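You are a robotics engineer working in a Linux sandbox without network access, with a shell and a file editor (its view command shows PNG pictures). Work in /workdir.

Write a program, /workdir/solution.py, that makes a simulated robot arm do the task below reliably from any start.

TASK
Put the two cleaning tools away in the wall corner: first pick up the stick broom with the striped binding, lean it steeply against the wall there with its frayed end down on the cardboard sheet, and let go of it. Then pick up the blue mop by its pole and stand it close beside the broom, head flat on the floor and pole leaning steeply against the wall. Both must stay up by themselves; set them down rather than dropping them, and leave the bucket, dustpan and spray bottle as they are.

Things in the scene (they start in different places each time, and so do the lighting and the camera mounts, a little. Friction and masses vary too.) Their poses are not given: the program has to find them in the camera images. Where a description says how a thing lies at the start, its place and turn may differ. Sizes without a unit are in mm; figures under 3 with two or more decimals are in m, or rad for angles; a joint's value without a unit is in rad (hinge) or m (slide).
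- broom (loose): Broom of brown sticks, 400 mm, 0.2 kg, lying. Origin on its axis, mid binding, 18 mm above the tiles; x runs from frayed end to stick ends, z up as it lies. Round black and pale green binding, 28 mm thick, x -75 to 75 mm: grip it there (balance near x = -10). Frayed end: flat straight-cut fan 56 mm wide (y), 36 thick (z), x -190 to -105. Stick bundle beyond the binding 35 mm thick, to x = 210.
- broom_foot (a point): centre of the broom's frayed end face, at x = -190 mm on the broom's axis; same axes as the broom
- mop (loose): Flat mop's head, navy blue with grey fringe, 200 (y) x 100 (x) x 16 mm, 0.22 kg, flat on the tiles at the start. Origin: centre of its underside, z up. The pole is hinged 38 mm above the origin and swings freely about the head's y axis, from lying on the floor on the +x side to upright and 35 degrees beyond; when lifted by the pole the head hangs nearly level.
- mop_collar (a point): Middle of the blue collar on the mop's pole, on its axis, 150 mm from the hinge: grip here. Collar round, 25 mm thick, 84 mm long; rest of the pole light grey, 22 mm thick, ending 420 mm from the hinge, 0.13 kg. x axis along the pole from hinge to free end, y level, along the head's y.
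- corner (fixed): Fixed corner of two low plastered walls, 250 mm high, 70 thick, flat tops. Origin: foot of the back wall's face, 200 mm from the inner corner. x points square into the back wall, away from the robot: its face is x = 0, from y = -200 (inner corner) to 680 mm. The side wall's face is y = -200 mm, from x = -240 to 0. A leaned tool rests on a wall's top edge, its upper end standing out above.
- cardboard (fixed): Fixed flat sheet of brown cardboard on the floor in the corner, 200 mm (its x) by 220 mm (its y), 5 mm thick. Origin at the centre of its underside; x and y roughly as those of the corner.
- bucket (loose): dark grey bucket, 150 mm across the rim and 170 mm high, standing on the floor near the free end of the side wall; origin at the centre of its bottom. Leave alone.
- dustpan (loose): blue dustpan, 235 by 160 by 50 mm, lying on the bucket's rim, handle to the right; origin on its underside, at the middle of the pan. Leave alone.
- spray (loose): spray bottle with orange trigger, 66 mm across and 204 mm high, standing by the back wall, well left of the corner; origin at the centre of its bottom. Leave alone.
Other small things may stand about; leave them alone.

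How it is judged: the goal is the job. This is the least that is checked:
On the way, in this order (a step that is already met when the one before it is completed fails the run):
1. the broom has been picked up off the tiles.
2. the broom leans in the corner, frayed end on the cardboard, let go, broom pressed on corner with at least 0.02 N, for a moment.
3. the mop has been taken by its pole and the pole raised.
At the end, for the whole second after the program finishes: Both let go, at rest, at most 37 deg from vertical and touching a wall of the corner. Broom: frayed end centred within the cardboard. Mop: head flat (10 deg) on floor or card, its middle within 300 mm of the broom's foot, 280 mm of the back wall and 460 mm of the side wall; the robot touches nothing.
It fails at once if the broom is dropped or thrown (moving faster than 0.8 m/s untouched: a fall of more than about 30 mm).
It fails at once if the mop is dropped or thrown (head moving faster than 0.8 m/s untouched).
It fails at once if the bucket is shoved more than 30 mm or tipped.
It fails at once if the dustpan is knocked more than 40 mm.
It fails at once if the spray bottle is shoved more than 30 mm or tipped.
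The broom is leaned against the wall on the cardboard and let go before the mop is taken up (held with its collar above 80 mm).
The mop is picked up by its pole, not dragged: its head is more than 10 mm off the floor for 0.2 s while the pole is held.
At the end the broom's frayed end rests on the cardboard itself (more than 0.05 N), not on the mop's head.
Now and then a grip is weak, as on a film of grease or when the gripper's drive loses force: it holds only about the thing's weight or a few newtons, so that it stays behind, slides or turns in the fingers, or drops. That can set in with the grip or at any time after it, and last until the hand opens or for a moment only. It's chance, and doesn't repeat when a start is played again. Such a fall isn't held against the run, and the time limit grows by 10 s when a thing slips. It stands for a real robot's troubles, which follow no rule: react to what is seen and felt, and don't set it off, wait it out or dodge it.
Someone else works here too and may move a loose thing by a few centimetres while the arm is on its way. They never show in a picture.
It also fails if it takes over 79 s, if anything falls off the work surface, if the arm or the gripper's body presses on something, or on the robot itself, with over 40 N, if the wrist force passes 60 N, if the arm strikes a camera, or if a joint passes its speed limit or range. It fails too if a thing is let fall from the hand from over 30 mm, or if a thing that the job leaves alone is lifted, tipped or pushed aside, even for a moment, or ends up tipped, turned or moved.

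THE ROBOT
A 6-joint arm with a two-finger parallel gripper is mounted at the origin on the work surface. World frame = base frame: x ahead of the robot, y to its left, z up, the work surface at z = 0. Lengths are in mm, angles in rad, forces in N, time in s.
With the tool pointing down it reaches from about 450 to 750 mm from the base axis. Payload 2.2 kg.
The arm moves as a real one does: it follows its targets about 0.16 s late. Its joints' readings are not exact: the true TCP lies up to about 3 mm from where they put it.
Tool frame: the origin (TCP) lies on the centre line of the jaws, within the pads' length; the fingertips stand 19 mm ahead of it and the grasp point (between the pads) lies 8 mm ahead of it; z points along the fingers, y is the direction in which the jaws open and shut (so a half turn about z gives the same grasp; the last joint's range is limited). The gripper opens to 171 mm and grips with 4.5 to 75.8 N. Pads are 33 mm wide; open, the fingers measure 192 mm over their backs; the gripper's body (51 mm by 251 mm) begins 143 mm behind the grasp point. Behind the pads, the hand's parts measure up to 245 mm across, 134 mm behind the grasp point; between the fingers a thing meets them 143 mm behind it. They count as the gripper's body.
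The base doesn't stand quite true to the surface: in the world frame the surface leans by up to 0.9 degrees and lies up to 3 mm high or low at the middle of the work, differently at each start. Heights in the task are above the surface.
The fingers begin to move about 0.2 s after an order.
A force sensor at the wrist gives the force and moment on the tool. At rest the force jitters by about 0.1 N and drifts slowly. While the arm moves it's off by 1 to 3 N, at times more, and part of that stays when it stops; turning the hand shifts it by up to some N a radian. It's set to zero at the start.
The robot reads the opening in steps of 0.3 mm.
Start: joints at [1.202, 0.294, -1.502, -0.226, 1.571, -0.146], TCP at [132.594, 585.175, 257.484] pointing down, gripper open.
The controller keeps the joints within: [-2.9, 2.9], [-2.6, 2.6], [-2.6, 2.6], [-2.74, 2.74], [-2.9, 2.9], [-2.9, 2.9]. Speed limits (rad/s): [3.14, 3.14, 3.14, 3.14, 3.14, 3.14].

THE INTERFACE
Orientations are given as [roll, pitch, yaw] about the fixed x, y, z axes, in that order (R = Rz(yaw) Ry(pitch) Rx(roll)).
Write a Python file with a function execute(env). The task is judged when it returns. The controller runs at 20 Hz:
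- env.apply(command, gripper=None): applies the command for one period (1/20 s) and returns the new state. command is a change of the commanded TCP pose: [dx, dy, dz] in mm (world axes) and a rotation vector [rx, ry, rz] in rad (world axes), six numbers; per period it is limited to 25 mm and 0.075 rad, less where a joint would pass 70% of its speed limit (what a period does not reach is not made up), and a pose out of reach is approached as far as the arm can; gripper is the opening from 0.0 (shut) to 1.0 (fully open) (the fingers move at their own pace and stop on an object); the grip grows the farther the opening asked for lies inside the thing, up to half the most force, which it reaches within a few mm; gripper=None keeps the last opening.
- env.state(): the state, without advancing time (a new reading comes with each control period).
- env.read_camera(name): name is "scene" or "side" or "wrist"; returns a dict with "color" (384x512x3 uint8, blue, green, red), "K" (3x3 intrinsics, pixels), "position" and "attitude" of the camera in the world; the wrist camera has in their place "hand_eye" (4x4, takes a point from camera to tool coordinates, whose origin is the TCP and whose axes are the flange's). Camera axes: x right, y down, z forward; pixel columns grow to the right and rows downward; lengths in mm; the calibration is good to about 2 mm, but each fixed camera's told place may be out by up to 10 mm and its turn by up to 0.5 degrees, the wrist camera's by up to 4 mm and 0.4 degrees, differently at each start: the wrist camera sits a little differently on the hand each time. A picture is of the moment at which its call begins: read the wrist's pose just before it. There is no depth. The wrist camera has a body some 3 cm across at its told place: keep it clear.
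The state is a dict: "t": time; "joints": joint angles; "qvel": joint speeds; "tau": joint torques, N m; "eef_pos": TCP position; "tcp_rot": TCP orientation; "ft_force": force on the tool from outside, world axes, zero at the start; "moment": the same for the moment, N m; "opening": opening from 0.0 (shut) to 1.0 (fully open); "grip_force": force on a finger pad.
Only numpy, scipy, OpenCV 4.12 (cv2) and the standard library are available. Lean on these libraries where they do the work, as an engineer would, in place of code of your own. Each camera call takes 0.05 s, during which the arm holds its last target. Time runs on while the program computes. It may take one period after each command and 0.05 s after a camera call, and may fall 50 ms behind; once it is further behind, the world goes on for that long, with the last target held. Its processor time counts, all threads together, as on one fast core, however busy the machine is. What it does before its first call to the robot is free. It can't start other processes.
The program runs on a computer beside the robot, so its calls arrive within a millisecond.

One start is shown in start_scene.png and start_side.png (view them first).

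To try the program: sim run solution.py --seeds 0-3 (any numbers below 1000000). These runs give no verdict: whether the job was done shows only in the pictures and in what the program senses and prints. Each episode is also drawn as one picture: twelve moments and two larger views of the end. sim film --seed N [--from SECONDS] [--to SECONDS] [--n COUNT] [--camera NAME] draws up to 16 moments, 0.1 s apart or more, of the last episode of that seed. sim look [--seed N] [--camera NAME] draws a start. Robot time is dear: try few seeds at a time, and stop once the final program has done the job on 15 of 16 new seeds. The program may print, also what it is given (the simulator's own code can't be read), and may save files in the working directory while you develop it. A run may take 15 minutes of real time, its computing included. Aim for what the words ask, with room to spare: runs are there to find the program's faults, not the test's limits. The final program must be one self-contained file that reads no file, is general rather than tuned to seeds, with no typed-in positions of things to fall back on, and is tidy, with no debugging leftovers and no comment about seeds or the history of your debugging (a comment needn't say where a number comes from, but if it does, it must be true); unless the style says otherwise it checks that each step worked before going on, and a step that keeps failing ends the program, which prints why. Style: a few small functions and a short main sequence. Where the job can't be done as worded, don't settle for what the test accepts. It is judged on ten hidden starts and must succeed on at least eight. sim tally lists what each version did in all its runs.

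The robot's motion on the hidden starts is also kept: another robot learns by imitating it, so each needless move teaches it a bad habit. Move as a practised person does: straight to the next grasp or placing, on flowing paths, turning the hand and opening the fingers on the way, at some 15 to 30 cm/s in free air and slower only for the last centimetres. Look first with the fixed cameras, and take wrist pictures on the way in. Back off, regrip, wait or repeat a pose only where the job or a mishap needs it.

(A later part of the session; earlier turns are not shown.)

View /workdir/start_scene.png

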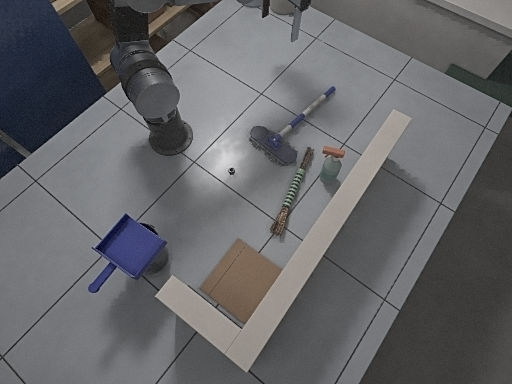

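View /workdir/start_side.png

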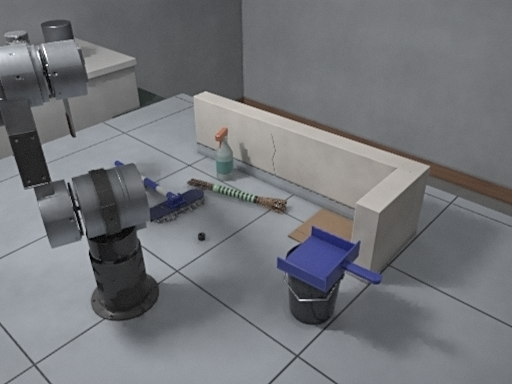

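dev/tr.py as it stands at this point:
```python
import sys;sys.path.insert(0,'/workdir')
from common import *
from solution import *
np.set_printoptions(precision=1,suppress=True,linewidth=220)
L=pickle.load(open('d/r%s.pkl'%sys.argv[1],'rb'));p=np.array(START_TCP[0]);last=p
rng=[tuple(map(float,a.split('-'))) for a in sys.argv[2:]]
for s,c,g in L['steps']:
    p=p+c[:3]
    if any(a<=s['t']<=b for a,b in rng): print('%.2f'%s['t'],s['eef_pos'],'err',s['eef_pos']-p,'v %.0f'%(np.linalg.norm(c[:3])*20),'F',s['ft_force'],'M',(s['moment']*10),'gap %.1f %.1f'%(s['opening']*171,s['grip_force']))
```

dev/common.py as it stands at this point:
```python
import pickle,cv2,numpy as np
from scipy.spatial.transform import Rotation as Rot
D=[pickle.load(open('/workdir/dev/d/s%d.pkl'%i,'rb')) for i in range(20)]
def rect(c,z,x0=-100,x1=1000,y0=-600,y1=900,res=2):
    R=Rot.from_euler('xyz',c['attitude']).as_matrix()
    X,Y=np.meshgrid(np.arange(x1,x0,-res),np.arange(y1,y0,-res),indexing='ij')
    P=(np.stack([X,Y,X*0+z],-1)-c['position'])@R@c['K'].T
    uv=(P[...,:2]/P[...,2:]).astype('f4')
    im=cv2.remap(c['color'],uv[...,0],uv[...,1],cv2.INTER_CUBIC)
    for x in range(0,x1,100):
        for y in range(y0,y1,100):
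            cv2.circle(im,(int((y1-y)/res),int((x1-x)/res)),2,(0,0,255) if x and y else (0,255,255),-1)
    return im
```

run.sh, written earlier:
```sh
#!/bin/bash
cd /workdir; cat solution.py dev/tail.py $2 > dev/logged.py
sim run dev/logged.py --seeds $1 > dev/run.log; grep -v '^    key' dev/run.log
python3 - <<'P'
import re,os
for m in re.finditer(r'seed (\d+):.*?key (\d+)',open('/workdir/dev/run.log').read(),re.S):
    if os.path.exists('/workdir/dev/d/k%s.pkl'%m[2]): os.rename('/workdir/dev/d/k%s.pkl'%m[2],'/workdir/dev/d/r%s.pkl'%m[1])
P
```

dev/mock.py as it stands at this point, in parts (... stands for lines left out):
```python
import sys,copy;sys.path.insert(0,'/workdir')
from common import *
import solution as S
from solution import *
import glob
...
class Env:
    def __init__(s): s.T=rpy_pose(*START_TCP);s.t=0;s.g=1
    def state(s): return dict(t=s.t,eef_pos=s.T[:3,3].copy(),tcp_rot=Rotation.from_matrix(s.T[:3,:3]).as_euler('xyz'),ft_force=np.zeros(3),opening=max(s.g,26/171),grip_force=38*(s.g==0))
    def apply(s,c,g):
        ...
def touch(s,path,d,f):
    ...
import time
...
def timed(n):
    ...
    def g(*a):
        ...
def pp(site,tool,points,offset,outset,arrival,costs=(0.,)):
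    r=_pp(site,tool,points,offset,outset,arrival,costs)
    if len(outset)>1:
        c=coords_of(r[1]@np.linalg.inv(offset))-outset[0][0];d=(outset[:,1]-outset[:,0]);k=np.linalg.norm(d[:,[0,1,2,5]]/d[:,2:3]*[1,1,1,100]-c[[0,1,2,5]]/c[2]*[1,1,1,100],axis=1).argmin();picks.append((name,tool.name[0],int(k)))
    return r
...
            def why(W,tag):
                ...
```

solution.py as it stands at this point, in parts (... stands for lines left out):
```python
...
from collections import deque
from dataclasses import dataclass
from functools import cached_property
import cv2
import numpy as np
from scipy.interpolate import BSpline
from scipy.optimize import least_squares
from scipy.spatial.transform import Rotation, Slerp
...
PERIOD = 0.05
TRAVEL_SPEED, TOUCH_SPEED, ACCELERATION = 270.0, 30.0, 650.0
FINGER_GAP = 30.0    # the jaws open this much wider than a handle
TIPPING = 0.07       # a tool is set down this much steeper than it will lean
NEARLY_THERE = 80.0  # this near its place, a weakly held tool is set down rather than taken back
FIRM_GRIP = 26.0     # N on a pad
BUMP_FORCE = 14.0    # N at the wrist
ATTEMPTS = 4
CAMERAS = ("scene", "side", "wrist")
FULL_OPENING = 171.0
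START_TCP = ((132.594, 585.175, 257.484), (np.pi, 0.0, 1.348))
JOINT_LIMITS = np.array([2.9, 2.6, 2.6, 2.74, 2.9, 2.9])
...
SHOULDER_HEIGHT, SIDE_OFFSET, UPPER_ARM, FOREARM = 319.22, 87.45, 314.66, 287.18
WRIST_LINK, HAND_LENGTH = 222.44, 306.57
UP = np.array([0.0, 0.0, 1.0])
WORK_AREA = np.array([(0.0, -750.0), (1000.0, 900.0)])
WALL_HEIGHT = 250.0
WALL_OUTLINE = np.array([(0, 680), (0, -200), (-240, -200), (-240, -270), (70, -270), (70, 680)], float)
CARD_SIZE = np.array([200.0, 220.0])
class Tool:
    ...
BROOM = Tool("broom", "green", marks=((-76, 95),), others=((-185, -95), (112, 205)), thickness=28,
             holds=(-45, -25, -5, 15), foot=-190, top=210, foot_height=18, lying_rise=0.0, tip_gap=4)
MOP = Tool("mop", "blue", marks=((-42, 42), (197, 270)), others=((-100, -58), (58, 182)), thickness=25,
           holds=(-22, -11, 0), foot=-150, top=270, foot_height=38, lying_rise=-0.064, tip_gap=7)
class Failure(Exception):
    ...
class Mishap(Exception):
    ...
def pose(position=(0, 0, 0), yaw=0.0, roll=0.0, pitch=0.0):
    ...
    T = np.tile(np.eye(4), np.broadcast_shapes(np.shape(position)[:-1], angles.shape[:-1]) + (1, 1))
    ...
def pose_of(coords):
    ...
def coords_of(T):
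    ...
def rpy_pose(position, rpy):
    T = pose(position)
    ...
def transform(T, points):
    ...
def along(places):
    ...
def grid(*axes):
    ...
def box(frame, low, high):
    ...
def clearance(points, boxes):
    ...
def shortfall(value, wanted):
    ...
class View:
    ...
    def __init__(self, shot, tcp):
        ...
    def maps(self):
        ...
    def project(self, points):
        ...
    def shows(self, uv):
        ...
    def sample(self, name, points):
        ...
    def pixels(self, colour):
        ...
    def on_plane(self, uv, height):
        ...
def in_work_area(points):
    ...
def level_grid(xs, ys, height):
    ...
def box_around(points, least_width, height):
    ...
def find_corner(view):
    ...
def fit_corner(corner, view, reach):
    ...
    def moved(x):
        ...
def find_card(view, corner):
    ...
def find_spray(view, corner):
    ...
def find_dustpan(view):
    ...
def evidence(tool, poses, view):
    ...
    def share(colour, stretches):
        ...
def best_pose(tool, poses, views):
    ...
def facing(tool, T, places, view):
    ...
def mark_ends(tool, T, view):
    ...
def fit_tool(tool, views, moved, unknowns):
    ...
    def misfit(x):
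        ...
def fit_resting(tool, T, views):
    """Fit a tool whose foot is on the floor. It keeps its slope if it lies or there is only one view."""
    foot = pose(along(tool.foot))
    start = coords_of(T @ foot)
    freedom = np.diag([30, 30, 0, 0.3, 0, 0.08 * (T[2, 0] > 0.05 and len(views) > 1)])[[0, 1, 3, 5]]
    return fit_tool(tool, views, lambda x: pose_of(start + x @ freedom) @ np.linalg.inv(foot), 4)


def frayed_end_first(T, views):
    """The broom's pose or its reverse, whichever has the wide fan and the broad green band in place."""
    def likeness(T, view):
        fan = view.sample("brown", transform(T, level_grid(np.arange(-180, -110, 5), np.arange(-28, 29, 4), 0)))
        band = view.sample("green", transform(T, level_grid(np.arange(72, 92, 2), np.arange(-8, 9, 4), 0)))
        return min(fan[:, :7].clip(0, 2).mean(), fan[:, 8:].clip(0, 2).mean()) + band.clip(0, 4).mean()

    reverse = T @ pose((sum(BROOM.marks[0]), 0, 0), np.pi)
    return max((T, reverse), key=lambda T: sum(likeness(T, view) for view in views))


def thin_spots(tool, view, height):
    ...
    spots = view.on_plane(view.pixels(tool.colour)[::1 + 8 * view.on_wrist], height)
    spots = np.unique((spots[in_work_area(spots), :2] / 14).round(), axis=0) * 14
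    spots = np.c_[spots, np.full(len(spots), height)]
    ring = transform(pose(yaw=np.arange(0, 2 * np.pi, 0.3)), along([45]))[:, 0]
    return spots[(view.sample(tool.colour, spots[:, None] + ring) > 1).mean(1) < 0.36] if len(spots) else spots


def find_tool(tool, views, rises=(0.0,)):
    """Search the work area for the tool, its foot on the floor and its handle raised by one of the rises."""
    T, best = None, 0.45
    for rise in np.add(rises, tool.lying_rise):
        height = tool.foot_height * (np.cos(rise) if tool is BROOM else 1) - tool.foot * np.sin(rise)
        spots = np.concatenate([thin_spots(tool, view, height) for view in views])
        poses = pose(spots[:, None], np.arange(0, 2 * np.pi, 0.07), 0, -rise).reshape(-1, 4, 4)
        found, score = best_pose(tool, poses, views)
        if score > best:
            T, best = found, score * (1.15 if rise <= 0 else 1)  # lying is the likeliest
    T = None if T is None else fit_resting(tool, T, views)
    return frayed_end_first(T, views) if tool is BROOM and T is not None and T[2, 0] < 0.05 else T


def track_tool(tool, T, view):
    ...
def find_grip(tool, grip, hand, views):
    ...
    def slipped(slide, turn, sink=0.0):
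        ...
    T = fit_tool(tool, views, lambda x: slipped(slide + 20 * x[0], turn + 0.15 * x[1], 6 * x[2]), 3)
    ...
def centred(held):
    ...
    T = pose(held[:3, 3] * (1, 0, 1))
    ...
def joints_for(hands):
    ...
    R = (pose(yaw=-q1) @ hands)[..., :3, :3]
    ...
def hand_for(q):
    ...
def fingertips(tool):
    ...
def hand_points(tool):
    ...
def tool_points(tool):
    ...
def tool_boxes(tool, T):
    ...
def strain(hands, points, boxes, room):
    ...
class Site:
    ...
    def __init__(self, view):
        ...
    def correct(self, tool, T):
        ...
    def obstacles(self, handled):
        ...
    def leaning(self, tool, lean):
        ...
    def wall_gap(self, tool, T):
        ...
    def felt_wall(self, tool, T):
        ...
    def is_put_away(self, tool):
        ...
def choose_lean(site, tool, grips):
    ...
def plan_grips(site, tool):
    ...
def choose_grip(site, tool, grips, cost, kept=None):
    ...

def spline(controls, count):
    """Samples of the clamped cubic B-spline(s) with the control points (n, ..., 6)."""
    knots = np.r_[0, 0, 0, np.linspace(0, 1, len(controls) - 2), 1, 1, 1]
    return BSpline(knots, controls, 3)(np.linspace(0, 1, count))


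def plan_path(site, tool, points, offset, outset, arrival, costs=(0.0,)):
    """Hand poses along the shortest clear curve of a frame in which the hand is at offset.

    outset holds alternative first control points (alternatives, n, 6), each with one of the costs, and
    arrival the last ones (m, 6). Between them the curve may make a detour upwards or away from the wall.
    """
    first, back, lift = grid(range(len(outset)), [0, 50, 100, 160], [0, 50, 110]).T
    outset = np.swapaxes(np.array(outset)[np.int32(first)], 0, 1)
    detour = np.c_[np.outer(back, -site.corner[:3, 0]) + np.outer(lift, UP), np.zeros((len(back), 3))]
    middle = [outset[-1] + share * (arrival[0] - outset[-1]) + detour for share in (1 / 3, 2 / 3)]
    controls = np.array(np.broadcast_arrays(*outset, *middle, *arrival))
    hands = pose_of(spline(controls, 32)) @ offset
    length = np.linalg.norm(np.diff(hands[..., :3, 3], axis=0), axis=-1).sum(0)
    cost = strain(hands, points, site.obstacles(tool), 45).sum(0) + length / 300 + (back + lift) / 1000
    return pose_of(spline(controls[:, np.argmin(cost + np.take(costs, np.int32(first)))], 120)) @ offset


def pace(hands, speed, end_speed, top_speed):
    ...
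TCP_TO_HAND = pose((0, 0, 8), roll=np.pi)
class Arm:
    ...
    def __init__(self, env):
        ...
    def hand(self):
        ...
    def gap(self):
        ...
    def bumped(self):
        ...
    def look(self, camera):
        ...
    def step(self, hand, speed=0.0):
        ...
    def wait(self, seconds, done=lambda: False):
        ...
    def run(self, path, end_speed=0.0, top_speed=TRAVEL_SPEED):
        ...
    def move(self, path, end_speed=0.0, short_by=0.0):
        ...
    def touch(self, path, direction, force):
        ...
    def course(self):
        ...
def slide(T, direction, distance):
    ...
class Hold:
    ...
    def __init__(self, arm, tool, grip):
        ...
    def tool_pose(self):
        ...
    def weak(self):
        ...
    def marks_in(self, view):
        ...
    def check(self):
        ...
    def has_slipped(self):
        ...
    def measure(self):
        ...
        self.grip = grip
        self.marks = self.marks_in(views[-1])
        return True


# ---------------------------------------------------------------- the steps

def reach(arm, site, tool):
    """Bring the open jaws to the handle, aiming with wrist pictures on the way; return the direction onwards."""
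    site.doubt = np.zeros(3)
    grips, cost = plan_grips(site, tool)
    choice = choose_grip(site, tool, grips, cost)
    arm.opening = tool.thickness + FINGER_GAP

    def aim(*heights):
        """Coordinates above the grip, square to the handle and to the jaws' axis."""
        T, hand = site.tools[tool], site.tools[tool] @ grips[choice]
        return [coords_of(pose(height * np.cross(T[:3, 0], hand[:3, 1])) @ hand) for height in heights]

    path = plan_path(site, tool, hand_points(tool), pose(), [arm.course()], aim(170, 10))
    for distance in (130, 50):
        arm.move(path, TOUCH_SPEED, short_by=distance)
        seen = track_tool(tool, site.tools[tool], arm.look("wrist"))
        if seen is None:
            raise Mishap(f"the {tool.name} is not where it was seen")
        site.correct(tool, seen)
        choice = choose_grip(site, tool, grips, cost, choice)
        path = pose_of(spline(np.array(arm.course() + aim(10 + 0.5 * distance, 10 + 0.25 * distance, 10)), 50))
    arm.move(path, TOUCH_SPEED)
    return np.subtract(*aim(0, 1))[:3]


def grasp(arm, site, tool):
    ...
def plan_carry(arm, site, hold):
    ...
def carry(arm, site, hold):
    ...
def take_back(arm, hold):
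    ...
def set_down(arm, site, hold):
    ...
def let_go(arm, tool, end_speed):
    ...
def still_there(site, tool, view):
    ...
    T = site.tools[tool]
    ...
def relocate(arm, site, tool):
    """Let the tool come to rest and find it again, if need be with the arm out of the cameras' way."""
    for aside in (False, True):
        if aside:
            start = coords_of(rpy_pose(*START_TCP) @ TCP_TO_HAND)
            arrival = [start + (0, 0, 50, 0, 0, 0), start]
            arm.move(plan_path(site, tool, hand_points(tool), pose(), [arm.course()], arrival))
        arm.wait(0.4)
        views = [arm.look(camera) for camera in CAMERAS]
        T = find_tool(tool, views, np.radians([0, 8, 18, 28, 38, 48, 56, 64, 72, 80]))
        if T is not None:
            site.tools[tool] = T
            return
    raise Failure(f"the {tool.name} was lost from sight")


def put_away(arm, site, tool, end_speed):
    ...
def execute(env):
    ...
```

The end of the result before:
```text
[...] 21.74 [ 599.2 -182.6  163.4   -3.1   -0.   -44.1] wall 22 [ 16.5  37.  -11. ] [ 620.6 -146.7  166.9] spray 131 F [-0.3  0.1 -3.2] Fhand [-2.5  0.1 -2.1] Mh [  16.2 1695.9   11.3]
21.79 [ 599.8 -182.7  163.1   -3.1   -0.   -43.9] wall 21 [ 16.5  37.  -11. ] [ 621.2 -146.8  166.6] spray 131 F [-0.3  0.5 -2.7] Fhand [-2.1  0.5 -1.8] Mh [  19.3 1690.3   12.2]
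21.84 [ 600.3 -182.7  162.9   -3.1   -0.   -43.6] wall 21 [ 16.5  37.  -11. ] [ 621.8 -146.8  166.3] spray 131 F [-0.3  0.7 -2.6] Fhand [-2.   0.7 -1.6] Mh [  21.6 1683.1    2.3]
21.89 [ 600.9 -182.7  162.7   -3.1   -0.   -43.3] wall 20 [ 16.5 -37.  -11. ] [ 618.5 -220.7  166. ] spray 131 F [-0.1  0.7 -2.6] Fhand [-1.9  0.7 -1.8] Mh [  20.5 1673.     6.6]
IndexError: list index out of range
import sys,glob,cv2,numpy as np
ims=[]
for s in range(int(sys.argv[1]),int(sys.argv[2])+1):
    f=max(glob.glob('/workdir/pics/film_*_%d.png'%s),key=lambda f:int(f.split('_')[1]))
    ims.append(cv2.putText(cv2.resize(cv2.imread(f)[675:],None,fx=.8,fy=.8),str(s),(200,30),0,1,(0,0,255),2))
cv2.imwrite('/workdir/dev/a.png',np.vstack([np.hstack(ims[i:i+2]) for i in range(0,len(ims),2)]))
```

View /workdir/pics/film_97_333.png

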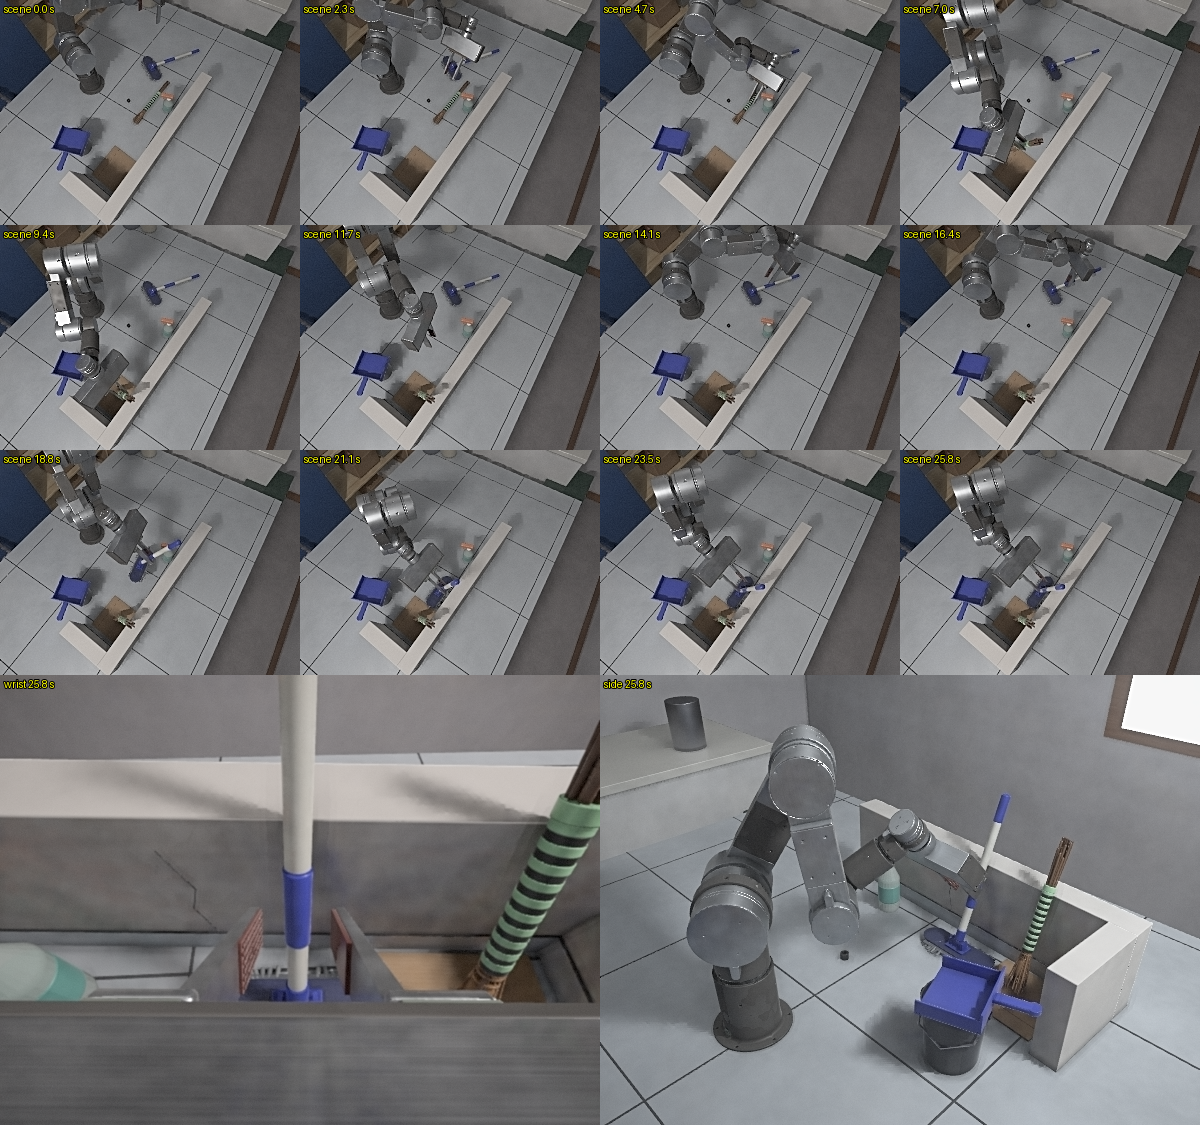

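```bash
cd /workdir && cat > dev/h4.py <<'E'
_pc = plan_carry; _n = [0]
def plan_carry(arm, site, hold):
    _n[0] += 1
    c = site.corner
    if _n[0] == 1: site.corner = c @ pose(along(45))
    r = _pc(arm, site, hold); site.corner = c
    return r
_pg = plan_grips
def plan_grips(site, tool):
    g, c = _pg(site, tool)
    return g, c + (100 * (np.abs(g[:, 1, 2]) > .01) if tool is BROOM else 0)
E
dev/run.sh 110 dev/h4.py; cd dev; python3 tr.py 110 5.3-7
```

```text
seed 110: ran (28.34 s, 0.09 s of it while the program computed)
  peaks (forces smoothed over 0.04 s; joint_speed as a share of its limit): {'wrist_N': 7.95, 'joint_speed': 0.5}
  printed:
    0.00   find_corner [ 651.3 -230.4    0.    -1.3    0.     0. ]
    0.00   find_spray (array([567., 197.]), array([42., 34.]))
    0.00   find_tool [516.1 113.5  18.   99.2   0.    0. ]
    0.00   find_tool [373.3 426.4  28.4  64.9   0.    3.7]
    0.00 reach
    2.79   track_tool [508.4 117.   18.   99.8   0.    0. ]
    3.24   track_tool [507.8 114.6  18.   99.6   0.    0. ]
    0.00   grasp [-45.    0.    1.2   0.   -0.   15. ]
    4.89 plan_carry
    8.79   find_grip [-44.8   0.    8.7   0.   -0.   25. ]
    9.04 plan_carry
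    10.59 set_down
    11.84   find_grip [-42.1   0.    8.4   0.   -0.   26.3]
       foot [-102.  -38.    6.] lean 20.7 wall 4.5 
    13.84 let_go
    14.64   still_there True
    14.64 reach
    17.64   track_tool [360.9 434.6  28.4  64.9   0.    3.7]
    18.04   track_tool [361.5 433.9  28.4  64.6   0.    3.7]
    14.64   grasp [-10.9  -0.   -3.6  -0.   -0.   30. ]
    19.69 plan_carry
    23.24 set_down
       foot [-98. 162.  39.] lean 21.7 wall -5.3 
    24.74 let_go
    25.84   still_there True
    25.84   still_there True
    both tools lean in the corner
    end 25.84
seed 110 drawn, picture: /workdir/pics/film_99_110.png
1 run
5.34 [503.4  71.4  40.5] err [ 10.3   3.5 -22.2] v 197 F [ 1.5  1.6 -2.9] M [3.7 0.1 0. ] gap 27.4 37.9
5.39 [499.6  70.4  46.3] err [ 11.7   4.7 -25.6] v 216 F [-0.1  1.9 -2.2] M [3.  0.1 0.2] gap 27.4 37.9
5.44 [495.5  69.   53.4] err [ 12.6   5.8 -27.9] v 220 F [-0.5  0.4 -1.5] M [ 2.1 -0.  -0.1] gap 27.4 37.9
5.49 [491.1  66.9  61.5] err [ 13.1   6.8 -29.1] v 219 F [ 0.5  0.5 -1.7] M [ 0.9 -0.1  0. ] gap 27.4 37.9
5.54 [486.6  64.4  70.4] err [ 13.3   7.8 -29.5] v 218 F [ 0.8 -0.6 -3.4] M [-0.2 -0.2 -0. ] gap 27.4 37.9
5.59 [482.2  61.6  79.5] err [ 12.8   8.6 -29. ] v 205 F [ 1.   0.1 -2.4] M [-1.3 -0.3 -0. ] gap 27.4 37.9
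5.64 [477.8  58.3  88.8] err [ 12.1   9.1 -27.9] v 193 F [ 1.4  0.8 -0.9] M [-2.7 -0.5  0.1] gap 27.4 37.9
5.74 [470.4  50.8 105.4] err [  8.8   7.5 -21.6] v 251 F [ 0.7 -2.5 -1.4] M [-7.7 -0.5 -0.1] gap 27.4 37.9
5.79 [467.2  49.5 111.9] err [  9.4  12.3 -25.5] v 253 F [-0.1  1.9 -0.8] M [-2.7 -1.8 -0.3] gap 27.4 37.9
5.84 [462.4  46.3 117.6] err [  7.1  14.7 -28.1] v 207 F [-1.1  0.9 -2.1] M [-5.3 -0.9  0. ] gap 27.4 37.9
5.89 [458.4  41.5 124.7] err [  4.7  15.2 -27.9] v 176 F [-2.3 -0.  -3.2] M [-7.8 -0.1  0.4] gap 27.4 37.9
5.94 [456.4  36.3 133.3] err [  3.8  15.8 -26.1] v 181 F [-0.   0.6 -2.4] M [-8.2 -1.   0.1] gap 27.4 37.9
5.99 [455.1  30.8 141.8] err [  2.8  17.1 -24.5] v 193 F [ 0.  -0.4 -1.4] M [-9.  -1.5 -0.1] gap 27.4 37.9
6.04 [453.6  25.2 149.4] err [  0.6  19.5 -23.7] v 211 F [ 0.1  1.1 -0.7] M [-9.6 -1.3 -0.1] gap 27.4 37.9
6.09 [452.4  19.2 156.4] err [ -2.7  22.1 -22.6] v 212 F [-0.9  1.8 -2. ] M [-10.4  -0.8   0.2] gap 27.4 37.9
6.14 [452.2  12.4 163.3] err [ -6.3  24.  -20.5] v 211 F [-1.   1.1 -3.1] M [-11.7  -0.4   0.4] gap 27.4 37.9
6.19 [453.5   4.7 170.2] err [ -9.3  25.1 -17.3] v 210 F [-0.1  0.5 -2.3] M [-12.3  -0.3   0.3] gap 27.4 37.9
6.24 [456.1  -3.6 176.2] err [-12.   25.5 -14.1] v 209 F [-0.5 -1.2 -1.5] M [-12.9  -0.2   0.1] gap 27.4 37.9
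6.29 [459.3 -12.  181. ] err [-14.5  25.5 -11.3] v 208 F [-0.1 -0.  -1. ] M [-13.9   0.4   0.1] gap 27.4 37.9
6.34 [463.2 -20.3 184.7] err [-16.8  25.4  -9.1] v 208 F [-1.1 -1.5 -1.4] M [-14.5   1.1   0.2] gap 27.4 37.9
6.39 [467.8 -28.6 187.5] err [-18.5  25.2  -7.4] v 208 F [-0.8  0.1 -0.8] M [-15.    1.7  -0. ] gap 27.4 37.9
6.44 [472.8 -36.7 189.7] err [-20.   25.2  -6. ] v 208 F [-0.9  1.2 -0.8] M [-15.2   2.8   0.3] gap 27.4 37.9
6.49 [478.7 -45.  191.6] err [-20.6  25.   -4.7] v 208 F [ 0.6  0.2 -1.7] M [-15.3   3.2  -0. ] gap 27.4 37.9
6.54 [485.2 -53.4 193.2] err [-20.6  24.7  -3.6] v 208 F [ 0.  -0.9 -1.8] M [-15.3   3.6  -0.4] gap 27.4 37.9
6.59 [491.5 -61.6 194.2] err [-20.6  24.7  -3.1] v 208 F [ 1.3 -0.9 -1.7] M [-15.    4.6  -0.3] gap 27.4 37.9
6.64 [497.8 -69.8 194.8] err [-20.5  24.9  -3. ] v 207 F [ 0.8 -0.6 -2. ] M [-15.    5.6  -0.1] gap 27.4 37.9
6.69 [504.1 -78.  195.3] err [-19.9  24.7  -3. ] v 195 F [-0.3 -0.9 -2.7] M [-14.8   6.5  -0.2] gap 27.4 37.9
6.79 [514.4 -92.9 195.5] err [-16.5  20.1  -3. ] v 250 F [-1.4  0.1 -2.9] M [-15.5   8.4  -0.2] gap 27.4 37.9
6.84 [518.9 -98.7 195.8] err [-18.1  23.7  -3.4] v 226 F [-1.8  1.4 -2.5] M [-13.6   9.4   1.1] gap 27.4 37.9
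6.89 [ 525.  -106.7  197.3] err [-16.6  23.2  -2.5] v 173 F [-1.2  0.6 -0.2] M [-13.3   8.6  -0.3] gap 27.4 37.9
6.94 [ 530.7 -115.1  198.2] err [-14.4  20.7  -1.9] v 139 F [-0.3 -2.   0.2] M [-13.3   8.7  -1.1] gap 27.4 37.9
6.99 [ 535.2 -122.4  198. ] err [-13.3  19.1  -2.4] v 132 F [-0.8  0.3 -1.2] M [-13.2  10.   -0.6] gap 27.4 37.9
```

```bash
cd /workdir && cat > dev/h5.py <<'E'
_on = [False, True]
_pc = plan_carry
def plan_carry(arm, site, hold):
    _on[0] = True
    return _pc(arm, site, hold)
_lg = let_go
def let_go(arm, tool, v):
    print('   release at', arm.hand[:3, 3].round(1)); _on[1] = False
    return _lg(arm, tool, v)
def _fake(s, st):
    st = dict(st)
    if all(_on) and st['eef_pos'][2] > 95: st['ft_force'] = st['ft_force'] + (-20, 0, 0)
    return st
E
dev/run.sh 316 dev/h5.py; cd dev; python3 tr.py 316 5.6-9.5 | cut -c1-100
```

```text
seed 316: ran (40.03 s, 1.62 s of it while the program computed)
  peaks (forces smoothed over 0.04 s; joint_speed as a share of its limit): {'wrist_N': 25.08, 'joint_speed': 0.51}; upsets: ['broom was moved 19 mm at 2.8 s']
  printed:
    0.00   find_corner [ 637.5 -318.2    0.    -1.7    0.     0. ]
    0.00   find_spray (array([557., 124.]), array([34., 34.]))
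    0.00   find_tool [489.7 -46.   18.   83.    0.    0. ]
    0.00   find_tool [439.5 374.4  28.4  63.8   0.    3.7]
    0.00 reach
    3.01   track_tool [508.  -20.4  18.   82.5   0.    0. ]
    3.56   track_tool [507.5 -20.1  18.   83.    0.    0. ]
    0.00   grasp [-5.   0.9  5.5  0.  -9.2 10. ]
    5.21 plan_carry
    6.46 plan_carry
    the grip on the broom did not hold
    8.31 let_go
       release at [503.6 -24.6  27. ]
    9.41 relocate
    9.81   find_tool [511.1  -3.1  18.  -97.1   0.    0. ]
    9.81 reach
    10.66   track_tool [511.4  -2.6  18.  -97.    0.    0. ]
    the hand ran into something
    13.21 let_go
       release at [499.    1.7  83.5]
    13.96 relocate
    14.36   find_tool [506.4 -26.9  18.   82.7   0.    0. ]
    14.36 reach
    15.43   track_tool [506.4 -26.2  18.   83.2   0.    0. ]
    17.68   track_tool [509.5 -21.6  18.   83.    0.    0. ]
    14.36   grasp [-5.   0.9  5.5  0.  -9.2 10. ]
    19.27 plan_carry
    23.07 set_down
       foot [-122.  -39.   18.] lean 24.8 wall 5.9 
    25.02 let_go
       release at [ 593.2 -354.6  188.6]
    25.82   still_there True
    25.82 reach
    29.02   track_tool [450.2 392.6  28.4  63.8   0.    3.7]
    29.48   track_tool [450.7 393.7  28.4  63.9   0.    3.7]
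    25.82   grasp [-10.9   0.   -3.7   0.    0.   30. ]
    31.12 plan_carry
    34.73 set_down
       foot [-93. 161.  47.] lean 20.6 wall 3.8 
    36.42 let_go
       release at [ 611.2 -156.   175.9]
    37.52   still_there True
    37.52   still_there True
    both tools lean in the corner
    end 37.52
seed 316 drawn, picture: /workdir/pics/film_100_316.png
1 run
5.61 [497.  -24.   43.2] err [ 10.    3.4 -21.6] v 202 F [ 1.8  0.3 -2.2] M [3.1 2.1 0.5] gap 27.4 3
5.66 [493.6 -24.7  48.7] err [ 11.9   4.7 -26.1] v 231 F [ 0.6  0.7 -3.5] M [3.  2.5 0.3] gap 27.4 3
5.71 [489.5 -25.9  55.6] err [ 13.4   6.1 -29.9] v 247 F [ 1.3  1.2 -3.2] M [2.8 2.9 0.1] gap 27.4 3
5.76 [484.8 -27.9  64. ] err [ 14.1   7.1 -31.5] v 233 F [ 0.2  1.7 -4.1] M [1.5 3.2 0.1] gap 27.4 3
5.81 [480.1 -30.5  73.5] err [ 13.9   7.4 -30.8] v 207 F [ 0.6  1.5 -2.9] M [0.1 3.4 0.1] gap 27.4 3
5.86 [475.5 -33.6  83.5] err [ 13.4   7.3 -28.8] v 189 F [-0.6  0.7 -2.1] M [-1.2  3.6 -0.1] gap 27.
5.91 [471.1 -36.7  93.2] err [ 12.8   7.2 -26.4] v 176 F [ 0.2  0.3 -2.9] M [-2.2  3.6  0. ] gap 27.
5.96 [466.8 -39.8 102.3] err [ 12.1   7.2 -24.3] v 167 F [-21.7   0.4  -2.3] M [-3.1  3.7 -0. ] gap 
6.01 [462.8 -43.2 110.4] err [ 0.7  1.4 -1.5] v 330 F [-23.7  -1.2  -2.3] M [-3.2  6.2  0.4] gap 27.
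6.06 [462.  -47.6 117. ] err [-7.4 -6.4 19. ] v 322 F [-24.3  -5.9   1.3] M [-8.1  7.9 -0.2] gap 27.
6.11 [465.7 -48.7 118.4] err [-10.7 -11.8  33.6] v 312 F [-21.   -3.7   3. ] M [-4.6  4.  -0.2] gap 
6.16 [470.1 -48.  112.4] err [-13.  -16.5  40. ] v 300 F [-20.6  -4.4   1.8] M [-5.5  3.6 -0.6] gap 
6.21 [474.3 -44.6 101.3] err [ -8.8 -13.2  28.8] v 0 F [-18.9  -2.3   0.5] M [-4.7  1.7 -0.6] gap 27
6.26 [476.2 -38.6  88.2] err [-6.8 -7.1 15.8] v 0 F [ 2.7  1.7 -3.5] M [0.8 0.8 0.3] gap 27.4 37.9
6.31 [475.6 -34.1  77.5] err [-7.4 -2.7  5.1] v 0 F [-0.8  1.6 -6.2] M [1.1 4.2 0.3] gap 27.4 37.9
6.36 [476.1 -32.2  72.4] err [-7.  -0.7 -0. ] v 0 F [-1.3  0.9 -3.5] M [-1.   5.1 -0.3] gap 27.4 37.
6.41 [478.  -31.5  71.3] err [-5.  -0.  -1.1] v 0 F [-0.   0.4 -3.4] M [-0.1  2.8  0.1] gap 27.4 37.
6.46 [479.7 -31.2  71.6] err [-3.3  0.2 -0.8] v 0 F [-0.4  0.4 -2.7] M [0.5 3.  0.1] gap 27.4 37.9
6.56 [482.3 -31.9  73.3] err [ 0.7  0.1 -1.4] v 55 F [ 0.9  0.4 -1.7] M [-0.6  2.5 -0.1] gap 27.4 37
6.61 [482.4 -32.   73.7] err [ 2.4  0.5 -3.2] v 55 F [ 0.6  0.5 -2.8] M [-0.3  3.2 -0.1] gap 27.4 37
6.66 [482.2 -32.1  74.5] err [ 3.6  1.  -4.7] v 55 F [ 0.3  0.6 -3. ] M [0.2 3.1 0.1] gap 27.4 37.9
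6.71 [481.4 -32.4  76. ] err [ 5.4  1.6 -7. ] v 95 F [ 0.4  0.1 -2.2] M [-0.4  2.5  0. ] gap 27.4 37
6.76 [479.8 -32.7  77.9] err [  7.3   2.8 -10.5] v 133 F [ 0.3  0.6 -3.5] M [-0.2  2.8  0.1] gap 27.
6.81 [477.3 -33.3  80.4] err [  9.2   4.1 -14.4] v 159 F [ 0.8  1.4 -3.1] M [-0.2  2.9  0.1] gap 27.
6.86 [474.3 -34.4  84.1] err [ 10.7   5.3 -17.5] v 171 F [ 1.4  0.9 -3.2] M [-0.7  3.2  0.1] gap 27.
6.91 [470.8 -36.1  89. ] err [ 11.9   6.3 -19.8] v 180 F [-0.4  0.1 -3. ] M [-1.3  3.   0.1] gap 27.
6.96 [466.9 -38.2  95. ] err [ 12.8   7.  -21. ] v 180 F [ 0.8  1.2 -1.8] M [-2.   3.5 -0.1] gap 27.
7.01 [462.8 -40.8 101.5] err [ 13.1   7.4 -21.2] v 172 F [-19.6   0.4  -1.8] M [-2.9  3.6 -0. ] gap 
7.06 [458.8 -44.  108.5] err [ 0.9  1.4 -1.6] v 306 F [-22.3   0.2  -2.3] M [-3.1  6.3  0.5] gap 27.
7.11 [458.2 -48.4 114.9] err [-7.7 -6.8 17. ] v 302 F [-24.2  -4.7   1.4] M [-8.3  7.9 -0.2] gap 27.
7.16 [462.2 -49.3 116.8] err [-11.5 -12.5  30.5] v 295 F [-21.4  -2.6   3.8] M [-5.   4.  -0.2] gap 
7.21 [466.9 -48.2 111.6] err [-11.7 -15.2  32.5] v 189 F [-21.1  -3.9   1.3] M [-5.6  3.2 -0.6] gap 
7.26 [470.8 -44.3 101.8] err [ -7.8 -11.3  22.7] v 0 F [-19.   -1.1  -3.2] M [-3.5  1.6 -0.5] gap 27
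7.31 [472.2 -38.9  90.8] err [-6.3 -5.8 11.7] v 0 F [ 1.4  2.  -4.1] M [0.2 2.1 0.2] gap 27.4 37.9
7.36 [472.2 -35.2  82.7] err [-6.4 -2.1  3.5] v 0 F [ 0.   1.8 -5.5] M [0.2 4.1 0.5] gap 27.4 37.9
7.41 [473.1 -33.4  79.1] err [-5.5 -0.4 -0. ] v 0 F [-0.1  1.1 -4.6] M [-0.1  4.1  0.2] gap 27.4 37.
7.46 [474.9 -32.9  78.6] err [-3.7  0.1 -0.6] v 0 F [-0.5  0.6 -2.8] M [-0.5  3.   0.2] gap 27.4 37.
7.51 [476.6 -33.1  79.2] err [-2. -0.  0.] v 0 F [ 0.1  0.4 -2.3] M [-0.7  3.1  0. ] gap 27.4 37.9
7.61 [478.6 -33.6  80.5] err [-0.8 -0.9  2.6] v 30 F [ 0.1 -0.4 -2. ] M [-0.8  3.3 -0.1] gap 27.4 37
7.66 [479.1 -33.9  80.5] err [-1.4 -1.5  4.2] v 38 F [-0.4 -0.4 -1.5] M [-1.2  3.5  0. ] gap 27.4 37
7.71 [479.8 -33.9  80.1] err [-2.8 -2.8  7.3] v 87 F [-0.5 -0.8 -1.6] M [-0.8  3.6  0.1] gap 27.4 37
7.76 [481.  -33.8  79. ] err [-4.  -4.7 10.4] v 105 F [-0.1 -1.  -1.1] M [-1.5  3.8 -0.2] gap 27.4 3
7.81 [482.8 -33.1  77. ] err [-4.6 -5.9 13. ] v 110 F [-0.7 -0.7 -0.6] M [-1.2  3.3 -0.2] gap 27.4 3
7.86 [484.7 -31.8  73.7] err [-6.3 -5.7 16.4] v 154 F [-0.3  0.2 -0.2] M [-0.1  3.5 -0.1] gap 27.4 3
7.91 [486.7 -30.3  69.3] err [-7.4 -5.1 17.9] v 134 F [-0.3 -0.1 -0.2] M [ 0.2  3.8 -0.1] gap 27.4 3
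7.96 [489.1 -28.8  63.9] err [-7.7 -4.1 17.5] v 114 F [-0.6 -0.5 -0.4] M [1.2 3.4 0.1] gap 27.4 37.9
8.01 [491.6 -27.3  58. ] err [-7.5 -3.1 15.8] v 96 F [ 0.6 -0.1 -2. ] M [1.7 3.2 0.1] gap 27.4 37.9
8.06 [493.9 -26.   52.3] err [-6.9 -2.1 13.3] v 74 F [ 0.  -0.9 -2.1] M [2.4 3.1 0.1] gap 27.4 37.9
8.11 [496.1 -24.9  47.2] err [-6.1 -1.2 10.8] v 60 F [-0.1 -0.1 -3. ] M [3.1 3.  0.2] gap 27.4 37.9
8.16 [498.1 -24.2  42.9] err [-5.3 -0.6  8.6] v 48 F [-0.2  0.3 -3.2] M [ 2.9  3.1 -0. ] gap 27.4 37
8.21 [499.9 -23.8  39.5] err [-4.1 -0.2  6.4] v 27 F [-0.8 -0.2 -2.5] M [ 2.3  3.  -0.2] gap 27.4 37
8.26 [501.4 -23.4  36.8] err [-3.1  0.   4.7] v 21 F [ 0.8  0.3 -1.9] M [ 2.3  3.2 -0.4] gap 27.4 37
8.31 [502.5 -23.3  34.8] err [-2.4  0.1  3.6] v 21 F [ 0.   0.5 -1.4] M [ 2.5  3.3 -0.5] gap 27.4 37
8.36 [503.4 -23.3  33.5] err [-1.5  0.1  2.3] v 0 F [-0.3  0.5 -1.6] M [ 2.7  3.1 -0.3] gap 27.4 37.
8.41 [504.1 -23.2  32.6] err [-0.9  0.2  1.4] v 0 F [ 0.4  0.5 -1.9] M [ 3.2  3.1 -0.3] gap 27.4 37.
8.46 [504.5 -23.2  32.1] err [-0.5  0.2  0.9] v 0 F [ 0.2  0.4 -1.8] M [ 3.6  3.1 -0.1] gap 27.4 37.
8.51 [504.8 -23.3  31.9] err [-0.2  0.1  0.7] v 0 F [ 0.   0.  -2.1] M [ 3.9  3.  -0.1] gap 27.4 37.
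8.56 [505.2 -23.5  32.1] err [ 0.3 -0.1  0.9] v 0 F [-0.2 -0.2 -0.5] M [3.  2.4 0. ] gap 30.2 0.0
8.61 [505.7 -23.7  32.5] err [ 0.8 -0.3  1.3] v 0 F [ 0.5 -0.1  0.3] M [2.9 1.8 0.1] gap 35.1 0.0
8.66 [505.7 -23.7  32.4] err [ 0.8 -0.3  1.2] v 0 F [-0.   0.  -0.2] M [3.  2.3 0. ] gap 41.1 0.0
8.71 [505.6 -23.7  32.2] err [ 0.9 -0.6 -0.6] v 33 F [ 0.1 -0.2 -0.4] M [3.2 2.3 0.1] gap 47.2 0.0
8.76 [505.6 -23.7  32.2] err [ 1.1 -0.9 -2.3] v 37 F [ 0.1 -0.1 -0.2] M [ 3.   2.3 -0. ] gap 53.5 0.
8.81 [505.3 -23.5  32.4] err [ 1.4 -1.6 -6.4] v 86 F [ 0.1 -0.4 -1. ] M [ 3.1  2.3 -0. ] gap 56.5 0.
8.86 [504.7 -23.2  33.4] err [  1.6  -2.4 -11.2] v 119 F [ 0.6 -0.7 -0.9] M [ 3.1  2.3 -0.1] gap 57.
8.91 [503.8 -22.5  35.7] err [  1.7  -3.2 -16.3] v 154 F [ 1.1 -0.4 -1.3] M [ 3.1  2.5 -0.2] gap 57.
8.96 [502.9 -21.6  39.8] err [  2.   -3.9 -20.4] v 167 F [ 0.7 -1.4 -1.9] M [ 3.3  2.6 -0.1] gap 57.
9.01 [502.3 -20.5  45.6] err [  2.3  -4.1 -21.5] v 140 F [ 0.3 -0.3 -0.6] M [ 3.2  2.4 -0. ] gap 57.
9.06 [501.9 -19.2  52.5] err [  2.7  -3.9 -20. ] v 114 F [ 0.5  0.4 -0.5] M [3.2 2.3 0. ] gap 57.9 0
9.11 [501.7 -17.9  59.9] err [  3.1  -3.6 -17.2] v 94 F [ 0.4 -0.4  0. ] M [3.3 2.3 0. ] gap 57.9 0.
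9.16 [501.4 -16.7  66.7] err [  3.3  -3.1 -14.1] v 75 F [0.1 0.8 0.1] M [3.  2.3 0. ] gap 57.9 0.0
9.21 [500.9 -15.7  72.4] err [  3.3  -2.6 -11.3] v 62 F [0.4 0.4 0.5] M [ 3.1  2.2 -0. ] gap 57.9 0.
9.26 [500.3 -14.8  77.2] err [ 3.  -2.2 -9. ] v 50 F [-0.2  0.3  0. ] M [3.1 2.3 0. ] gap 57.9 0.0
9.31 [499.7 -14.   81. ] err [ 2.5 -1.7 -6.4] v 25 F [-0.1 -0.6  0.1] M [3.4 2.5 0. ] gap 57.9 0.0
9.36 [499.2 -13.4  84.1] err [ 2.2 -1.2 -4.4] v 22 F [-0.1 -0.2  0.2] M [3.1 2.5 0. ] gap 57.9 0.0
9.41 [498.7 -12.9  86.2] err [ 1.9 -1.  -3.3] v 22 F [-0.  -0.2  0.5] M [3.2 2.2 0. ] gap 57.9 0.0
9.46 [498.1 -12.6  87.5] err [ 1.2 -0.7 -2.1] v 0 F [-0.1  0.2  0.4] M [3.1 2.4 0. ] gap 57.9 0.0
```

```bash
cd /workdir/dev && cat > lk.py <<'E'
import sys;sys.path.insert(0,'/workdir')
from common import *
import solution as S
from solution import *
import glob
def fe(T,views):
    def likeness(T, view):
        fan = view.sample("brown", transform(T, level_grid(np.arange(-180, -110, 5), np.arange(-28, 29, 4), 0)))
        band = view.sample("green", transform(T, level_grid(np.arange(72, 92, 2), np.arange(-8, 9, 4), 0)))
        return round(float(min(fan[:, :7].clip(0, 2).mean(), fan[:, 8:].clip(0, 2).mean())),2), round(float(band.clip(0, 4).mean()),2)
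    for P in (T,T @ pose((sum(BROOM.marks[0]), 0, 0), np.pi)): print('   yaw %.0f'%np.degrees(coords_of(P)[3]),[likeness(P,v) for v in views])
    return T
S.frayed_end_first=fe
for n in ('316','1','2','110','111'):
    P=pickle.load(open('d/r%s.pkl'%n,'rb'))['pics']
    for i in range(len(P)-2):
        if [p[0] for p in P[i:i+3]]==list(CAMERAS):
            print(n,P[i][1]['t']);V=[View(r,rpy_pose(s['eef_pos'],s['tcp_rot'])) for _,s,r in P[i:i+3]]
            find_tool(BROOM,V,np.radians([0, 8, 18, 28, 38, 48, 56, 64, 72, 80]))
            if n=='316' and P[i][1]['t']<11: cv2.imwrite('a.png',np.hstack([v.image for v in V]))
E
python3 lk.py
```

View /workdir/dev/a.png

```text
316 9.8083
   yaw 83 [(0.7, 1.28), (0.02, 0.14), (0.02, 2.79)]
   yaw -97 [(0.11, 1.5), (0.37, 1.1), (0.4, 2.01)]
316 14.3583
   yaw -97 [(0.04, 1.51), (0.36, 0.84), (0.18, 1.89)]
   yaw 83 [(0.9, 0.0), (0.01, 1.71), (1.43, 1.85)]
1 5.7417
   yaw -118 [(0.37, 0.94), (0.34, 1.42), (0.22, 0.81)]
   yaw 62 [(0.4, 0.05), (0.58, 1.86), (0.07, 2.18)]
1 7.7917
   yaw -117 [(0.27, 1.23), (0.25, 1.49), (0.46, 2.19)]
   yaw 63 [(0.55, 0.0), (0.81, 1.79), (1.21, 2.37)]
110 8.8417
110 11.8917
```

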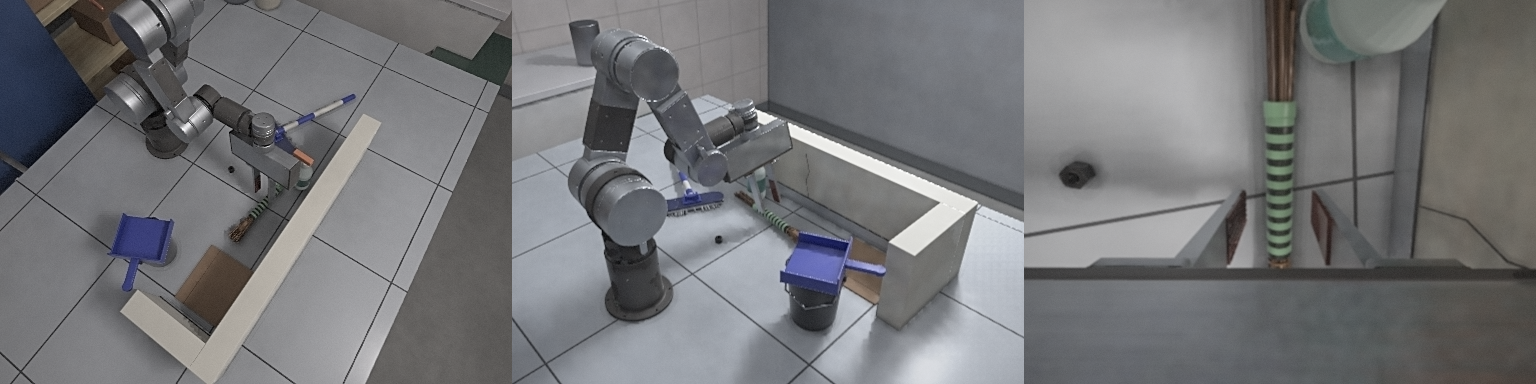

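```bash
cd /workdir && python3 - <<'P'
s=open('solution.py').read()
def rep(a,b):
    global s
    assert s.count(a)==1,a
    s=s.replace(a,b)
rep('''def frayed_end_first(T, views):
    """The broom's pose or its reverse, whichever has the wide fan and the broad green band in place."""
''','''def frayed_end_first(T, views, heading):
    """The broom's pose or its reverse, judged by the wide fan, the broad green band and the last known heading."""
''')
rep("key=lambda T: sum(likeness(T, view) for view in views))","key=lambda T: sum(likeness(T, view) for view in views) + 1.5 * T[:3, 0] @ heading)")
rep("def find_tool(tool, views, rises=(0.0,)):","def find_tool(tool, views, rises=(0.0,), heading=(0.0, 0.0, 0.0)):")
rep("frayed_end_first(T, views) if","frayed_end_first(T, views, heading) if")
rep("np.radians([0, 8, 18, 28, 38, 48, 56, 64, 72, 80]))","np.radians([0, 8, 18, 28, 38, 48, 56, 64, 72, 80]), site.tools[tool][:3, 0])")
rep('''    path = plan_path(site, tool, hand_points(tool), pose(), [arm.course()], aim(170, 10))
''','''    path = plan_travel(arm, site, tool, aim(170, 10))
''')
rep('''            arrival = [start + (0, 0, 50, 0, 0, 0), start]
            arm.move(plan_path(site, tool, hand_points(tool), pose(), [arm.course()], arrival))
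''','''            arm.move(plan_travel(arm, site, tool, [start + (0, 0, 50, 0, 0, 0), start]))
''')
rep('''def reach(arm, site, tool):''','''def plan_travel(arm, site, tool, arrival):
    """A path for the empty hand, which rises first where it has no room to turn."""
    now, onward = arm.course()
    outset = [[now, onward], [now, onward + (0, 0, 220, 0, 0, 0)]]
    return plan_path(site, tool, hand_points(tool), pose(), outset, arrival, (0, 3))


def reach(arm, site, tool):''')
rep("def plan_path(site, tool, points, offset, outset, arrival, costs=(0.0,)):","def plan_path(site, tool, points, offset, outset, arrival, costs):")
open('solution.py','w').write(s)
P
awk 'length>120' solution.py; python3 -m pyflakes solution.py 2>/dev/null
cd dev; export OMP_NUM_THREADS=1 OPENBLAS_NUM_THREADS=1; sed -i 's/if len(outset)>1:/if len(outset)==2 and r[3,2,3]-r[0,2,3]>35: picks.append((name,tool.name,"RISE"))\n    if 0:/' mock.py; python3 mock.py 0 0 > m_after.txt & python3 mock.py 2 30 > m_n.txt; wait; grep -v '|' m_after.txt | grep -v 'at 0.00';echo;  grep -v '|' m_n.txt | grep -v 'at 0.00'; grep '|' m_after.txt | grep -oE '[0-9.]+s' | tr -d s | awk '{t+=$1}END{print t/62}'; grep -c '|' m_n.txt; cd ..; dev/run.sh 316 dev/h5.py
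```

```text
309 broom0 hand obs4/8 at 0.71: 12
309 broom1 tool obs4/8 at 0.21: 13
111 broom1 tool obs6/8 at 0.02: 9
333 broom1 hand obs4/8 at 0.11: 10
333 broom2 hand obs0/8 at 0.97: 14
309 broom0 hand obs4/8 at 0.71: 12
309 broom1 tool obs4/8 at 0.21: 13
326 broom2 hand obs0/8 at 0.97: 14
333 broom1 hand obs4/8 at 0.11: 10
333 broom2 hand obs0/8 at 0.97: 14
337 broom1 tool obs4/8 at 0.12: 6
{'plan_grips': np.float64(0.018964135361538733), 'plan_carry': np.float64(0.04473211426923077)}
[('309', 'mop', 'RISE'), ('110', 'mop', 'RISE'), ('309', 'mop', 'RISE'), ('313', 'mop', 'RISE')]

309 broom0 hand obs5/8 at 0.66: 11
111 broom1 tool obs6/8 at 0.02: 13
316 broom1 tool obs5/8 at 0.03: -2
333 broom1 hand obs4/8 at 0.03: 13
301 broom2 hand obs0/8 at 0.97: 13
309 broom0 hand obs5/8 at 0.66: 13
309 broom1 tool obs5/8 at 0.19: 12
315 mop1 hand obs3/7 at 0.14: 10
316 broom1 tool obs5/8 at 0.03: 1
319 broom1 tool obs3/8 at 0.05: -3
324 broom2 hand obs0/8 at 0.97: 13
326 broom1 tool obs6/8 at 0.02: 9
326 broom2 hand obs0/8 at 0.97: 14
330 broom2 hand obs0/8 at 0.97: 14
332 broom2 hand obs0/8 at 0.97: 14
333 broom0 hand obs5/8 at 0.61: 7
333 broom1 hand obs4/8 at 0.11: 2
333 broom2 hand obs0/8 at 0.97: 14
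337 broom1 tool obs5/8 at 0.12: 7
{'plan_grips': np.float64(0.019212913776922955), 'plan_carry': np.float64(0.04214487627692303)}
[('0', 'mop', 'RISE'), ('309', 'mop', 'RISE'), ('110', 'mop', 'RISE'), ('309', 'mop', 'RISE'), ('313', 'mop', 'RISE')]
20.2806
65
seed 316: ran (33.14 s, 0.69 s of it while the program computed)
  peaks (forces smoothed over 0.04 s; joint_speed as a share of its limit): {'wrist_N': 9.1, 'joint_speed': 0.51}; upsets: ['broom was moved 19 mm at 2.8 s']
  printed:
    0.00   find_corner [ 637.5 -318.2    0.    -1.7    0.     0. ]
    0.00   find_spray (array([557., 124.]), array([34., 34.]))
    0.00   find_tool [489.7 -46.   18.   83.    0.    0. ]
    0.00   find_tool [439.5 374.4  28.4  63.8   0.    3.7]
    0.00 reach
    3.00   track_tool [508.  -20.4  18.   82.4   0.    0. ]
    3.55   track_tool [507.5 -20.1  18.   83.1   0.    0. ]
    0.00   grasp [-5.   0.9  5.5  0.  -9.2 10. ]
    5.20 plan_carry
    6.45 plan_carry
    the grip on the broom did not hold
    8.30 let_go
       release at [503.6 -24.6  27. ]
    9.40 relocate
    9.80   find_tool [508.8 -21.9  18.   83.    0.    0. ]
    9.80 reach
    10.59   track_tool [509.1 -21.5  18.   83.    0.    0. ]
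    10.94   track_tool [509.1 -21.3  18.   82.7   0.    0. ]
    9.80   grasp [-5.   0.9  5.5  0.  -9.2 10. ]
    12.39 plan_carry
    16.19 set_down
       foot [-122.  -39.   19.] lean 24.8 wall 6.0 
    18.14 let_go
       release at [ 593.3 -354.5  188.9]
    18.94   still_there True
    18.94 reach
    22.14   track_tool [450.2 392.6  28.4  63.8   0.    3.7]
    22.59   track_tool [450.7 393.7  28.4  63.9   0.    3.7]
    18.94   grasp [-10.9   0.   -3.7   0.    0.   30. ]
    24.24 plan_carry
    27.84 set_down
       foot [-93. 161.  47.] lean 20.6 wall 3.8 
    29.54 let_go
       release at [ 611.3 -156.   175.9]
    30.64   still_there True
    30.64   still_there True
    both tools lean in the corner
    end 30.64
seed 316 drawn, picture: /workdir/pics/film_101_316.png
1 run
```

```bash
cd /workdir && python3 - <<'P'
s=open('solution.py').read()
def rep(a,b):
    global s
    assert s.count(a)==1,a
    s=s.replace(a,b)
rep("A path for the empty hand, which rises first where it has no room to turn.","A path for the empty hand; from rest it rises first if it has no room to turn.")
rep("[now, onward + (0, 0, 220, 0, 0, 0)]]","[now, onward if arm.speed else now + (0, 0, 220, 0, 0, 0)]]")
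open('solution.py','w').write(s)
P
md5sum solution.py; sim run solution.py --seeds 120-127
```

```text
54302939297c0e2bbdf1b18329f18822  solution.py
seed 120: ran (23.84 s, 0.14 s of it while the program computed)
  peaks (forces smoothed over 0.04 s; joint_speed as a share of its limit): {'wrist_N': 5.62, 'joint_speed': 0.46}
  printed:
    both tools lean in the corner
seed 121: ran (23.48 s, 0.13 s of it while the program computed)
  peaks (forces smoothed over 0.04 s; joint_speed as a share of its limit): {'wrist_N': 9.96, 'joint_speed': 0.51}; upsets: ['broom was moved 15 mm at 2.3 s']
  printed:
    both tools lean in the corner
seed 122: ran (23.23 s, 0.13 s of it while the program computed)
  peaks (forces smoothed over 0.04 s; joint_speed as a share of its limit): {'wrist_N': 13.75, 'joint_speed': 0.5}; upsets: ['broom was moved 25 mm at 2.6 s']
  printed:
    both tools lean in the corner
seed 123: ran (28.26 s, 0.76 s of it while the program computed)
  peaks (forces smoothed over 0.04 s; joint_speed as a share of its limit): {'wrist_N': 12.17, 'joint_speed': 0.5}; upsets: ['broom was moved 18 mm at 2.1 s']
  printed:
    the grip on the broom did not hold
    both tools lean in the corner
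seed 124: ran (22.5 s, 0.1 s of it while the program computed)
  peaks (forces smoothed over 0.04 s; joint_speed as a share of its limit): {'wrist_N': 13.23, 'joint_speed': 0.51}
  printed:
    both tools lean in the corner
seed 125: ran (22.95 s, 0.1 s of it while the program computed)
  peaks (forces smoothed over 0.04 s; joint_speed as a share of its limit): {'wrist_N': 22.14, 'joint_speed': 0.51}; upsets: ['broom was moved 32 mm at 2.5 s']
  printed:
    both tools lean in the corner
seed 126: ran (23.64 s, 0.09 s of it while the program computed)
  peaks (forces smoothed over 0.04 s; joint_speed as a share of its limit): {'wrist_N': 8.65, 'joint_speed': 0.5}; upsets: ['broom was moved 18 mm at 2.3 s']
  printed:
    both tools lean in the corner
seed 127: ran (23.23 s, 0.13 s of it while the program computed)
  peaks (forces smoothed over 0.04 s; joint_speed as a share of its limit): {'wrist_N': 15.76, 'joint_speed': 0.51}
  printed:
    both tools lean in the corner
seed 120 drawn, picture: /workdir/pics/film_109_120.png
seed 121 drawn, picture: /workdir/pics/film_109_121.png
seed 122 drawn, picture: /workdir/pics/film_109_122.png
seed 123 drawn, picture: /workdir/pics/film_109_123.png
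seed 124 drawn, picture: /workdir/pics/film_109_124.png
seed 125 drawn, picture: /workdir/pics/film_109_125.png
seed 126 drawn, picture: /workdir/pics/film_109_126.png
seed 127 drawn, picture: /workdir/pics/film_109_127.png
8 run
```

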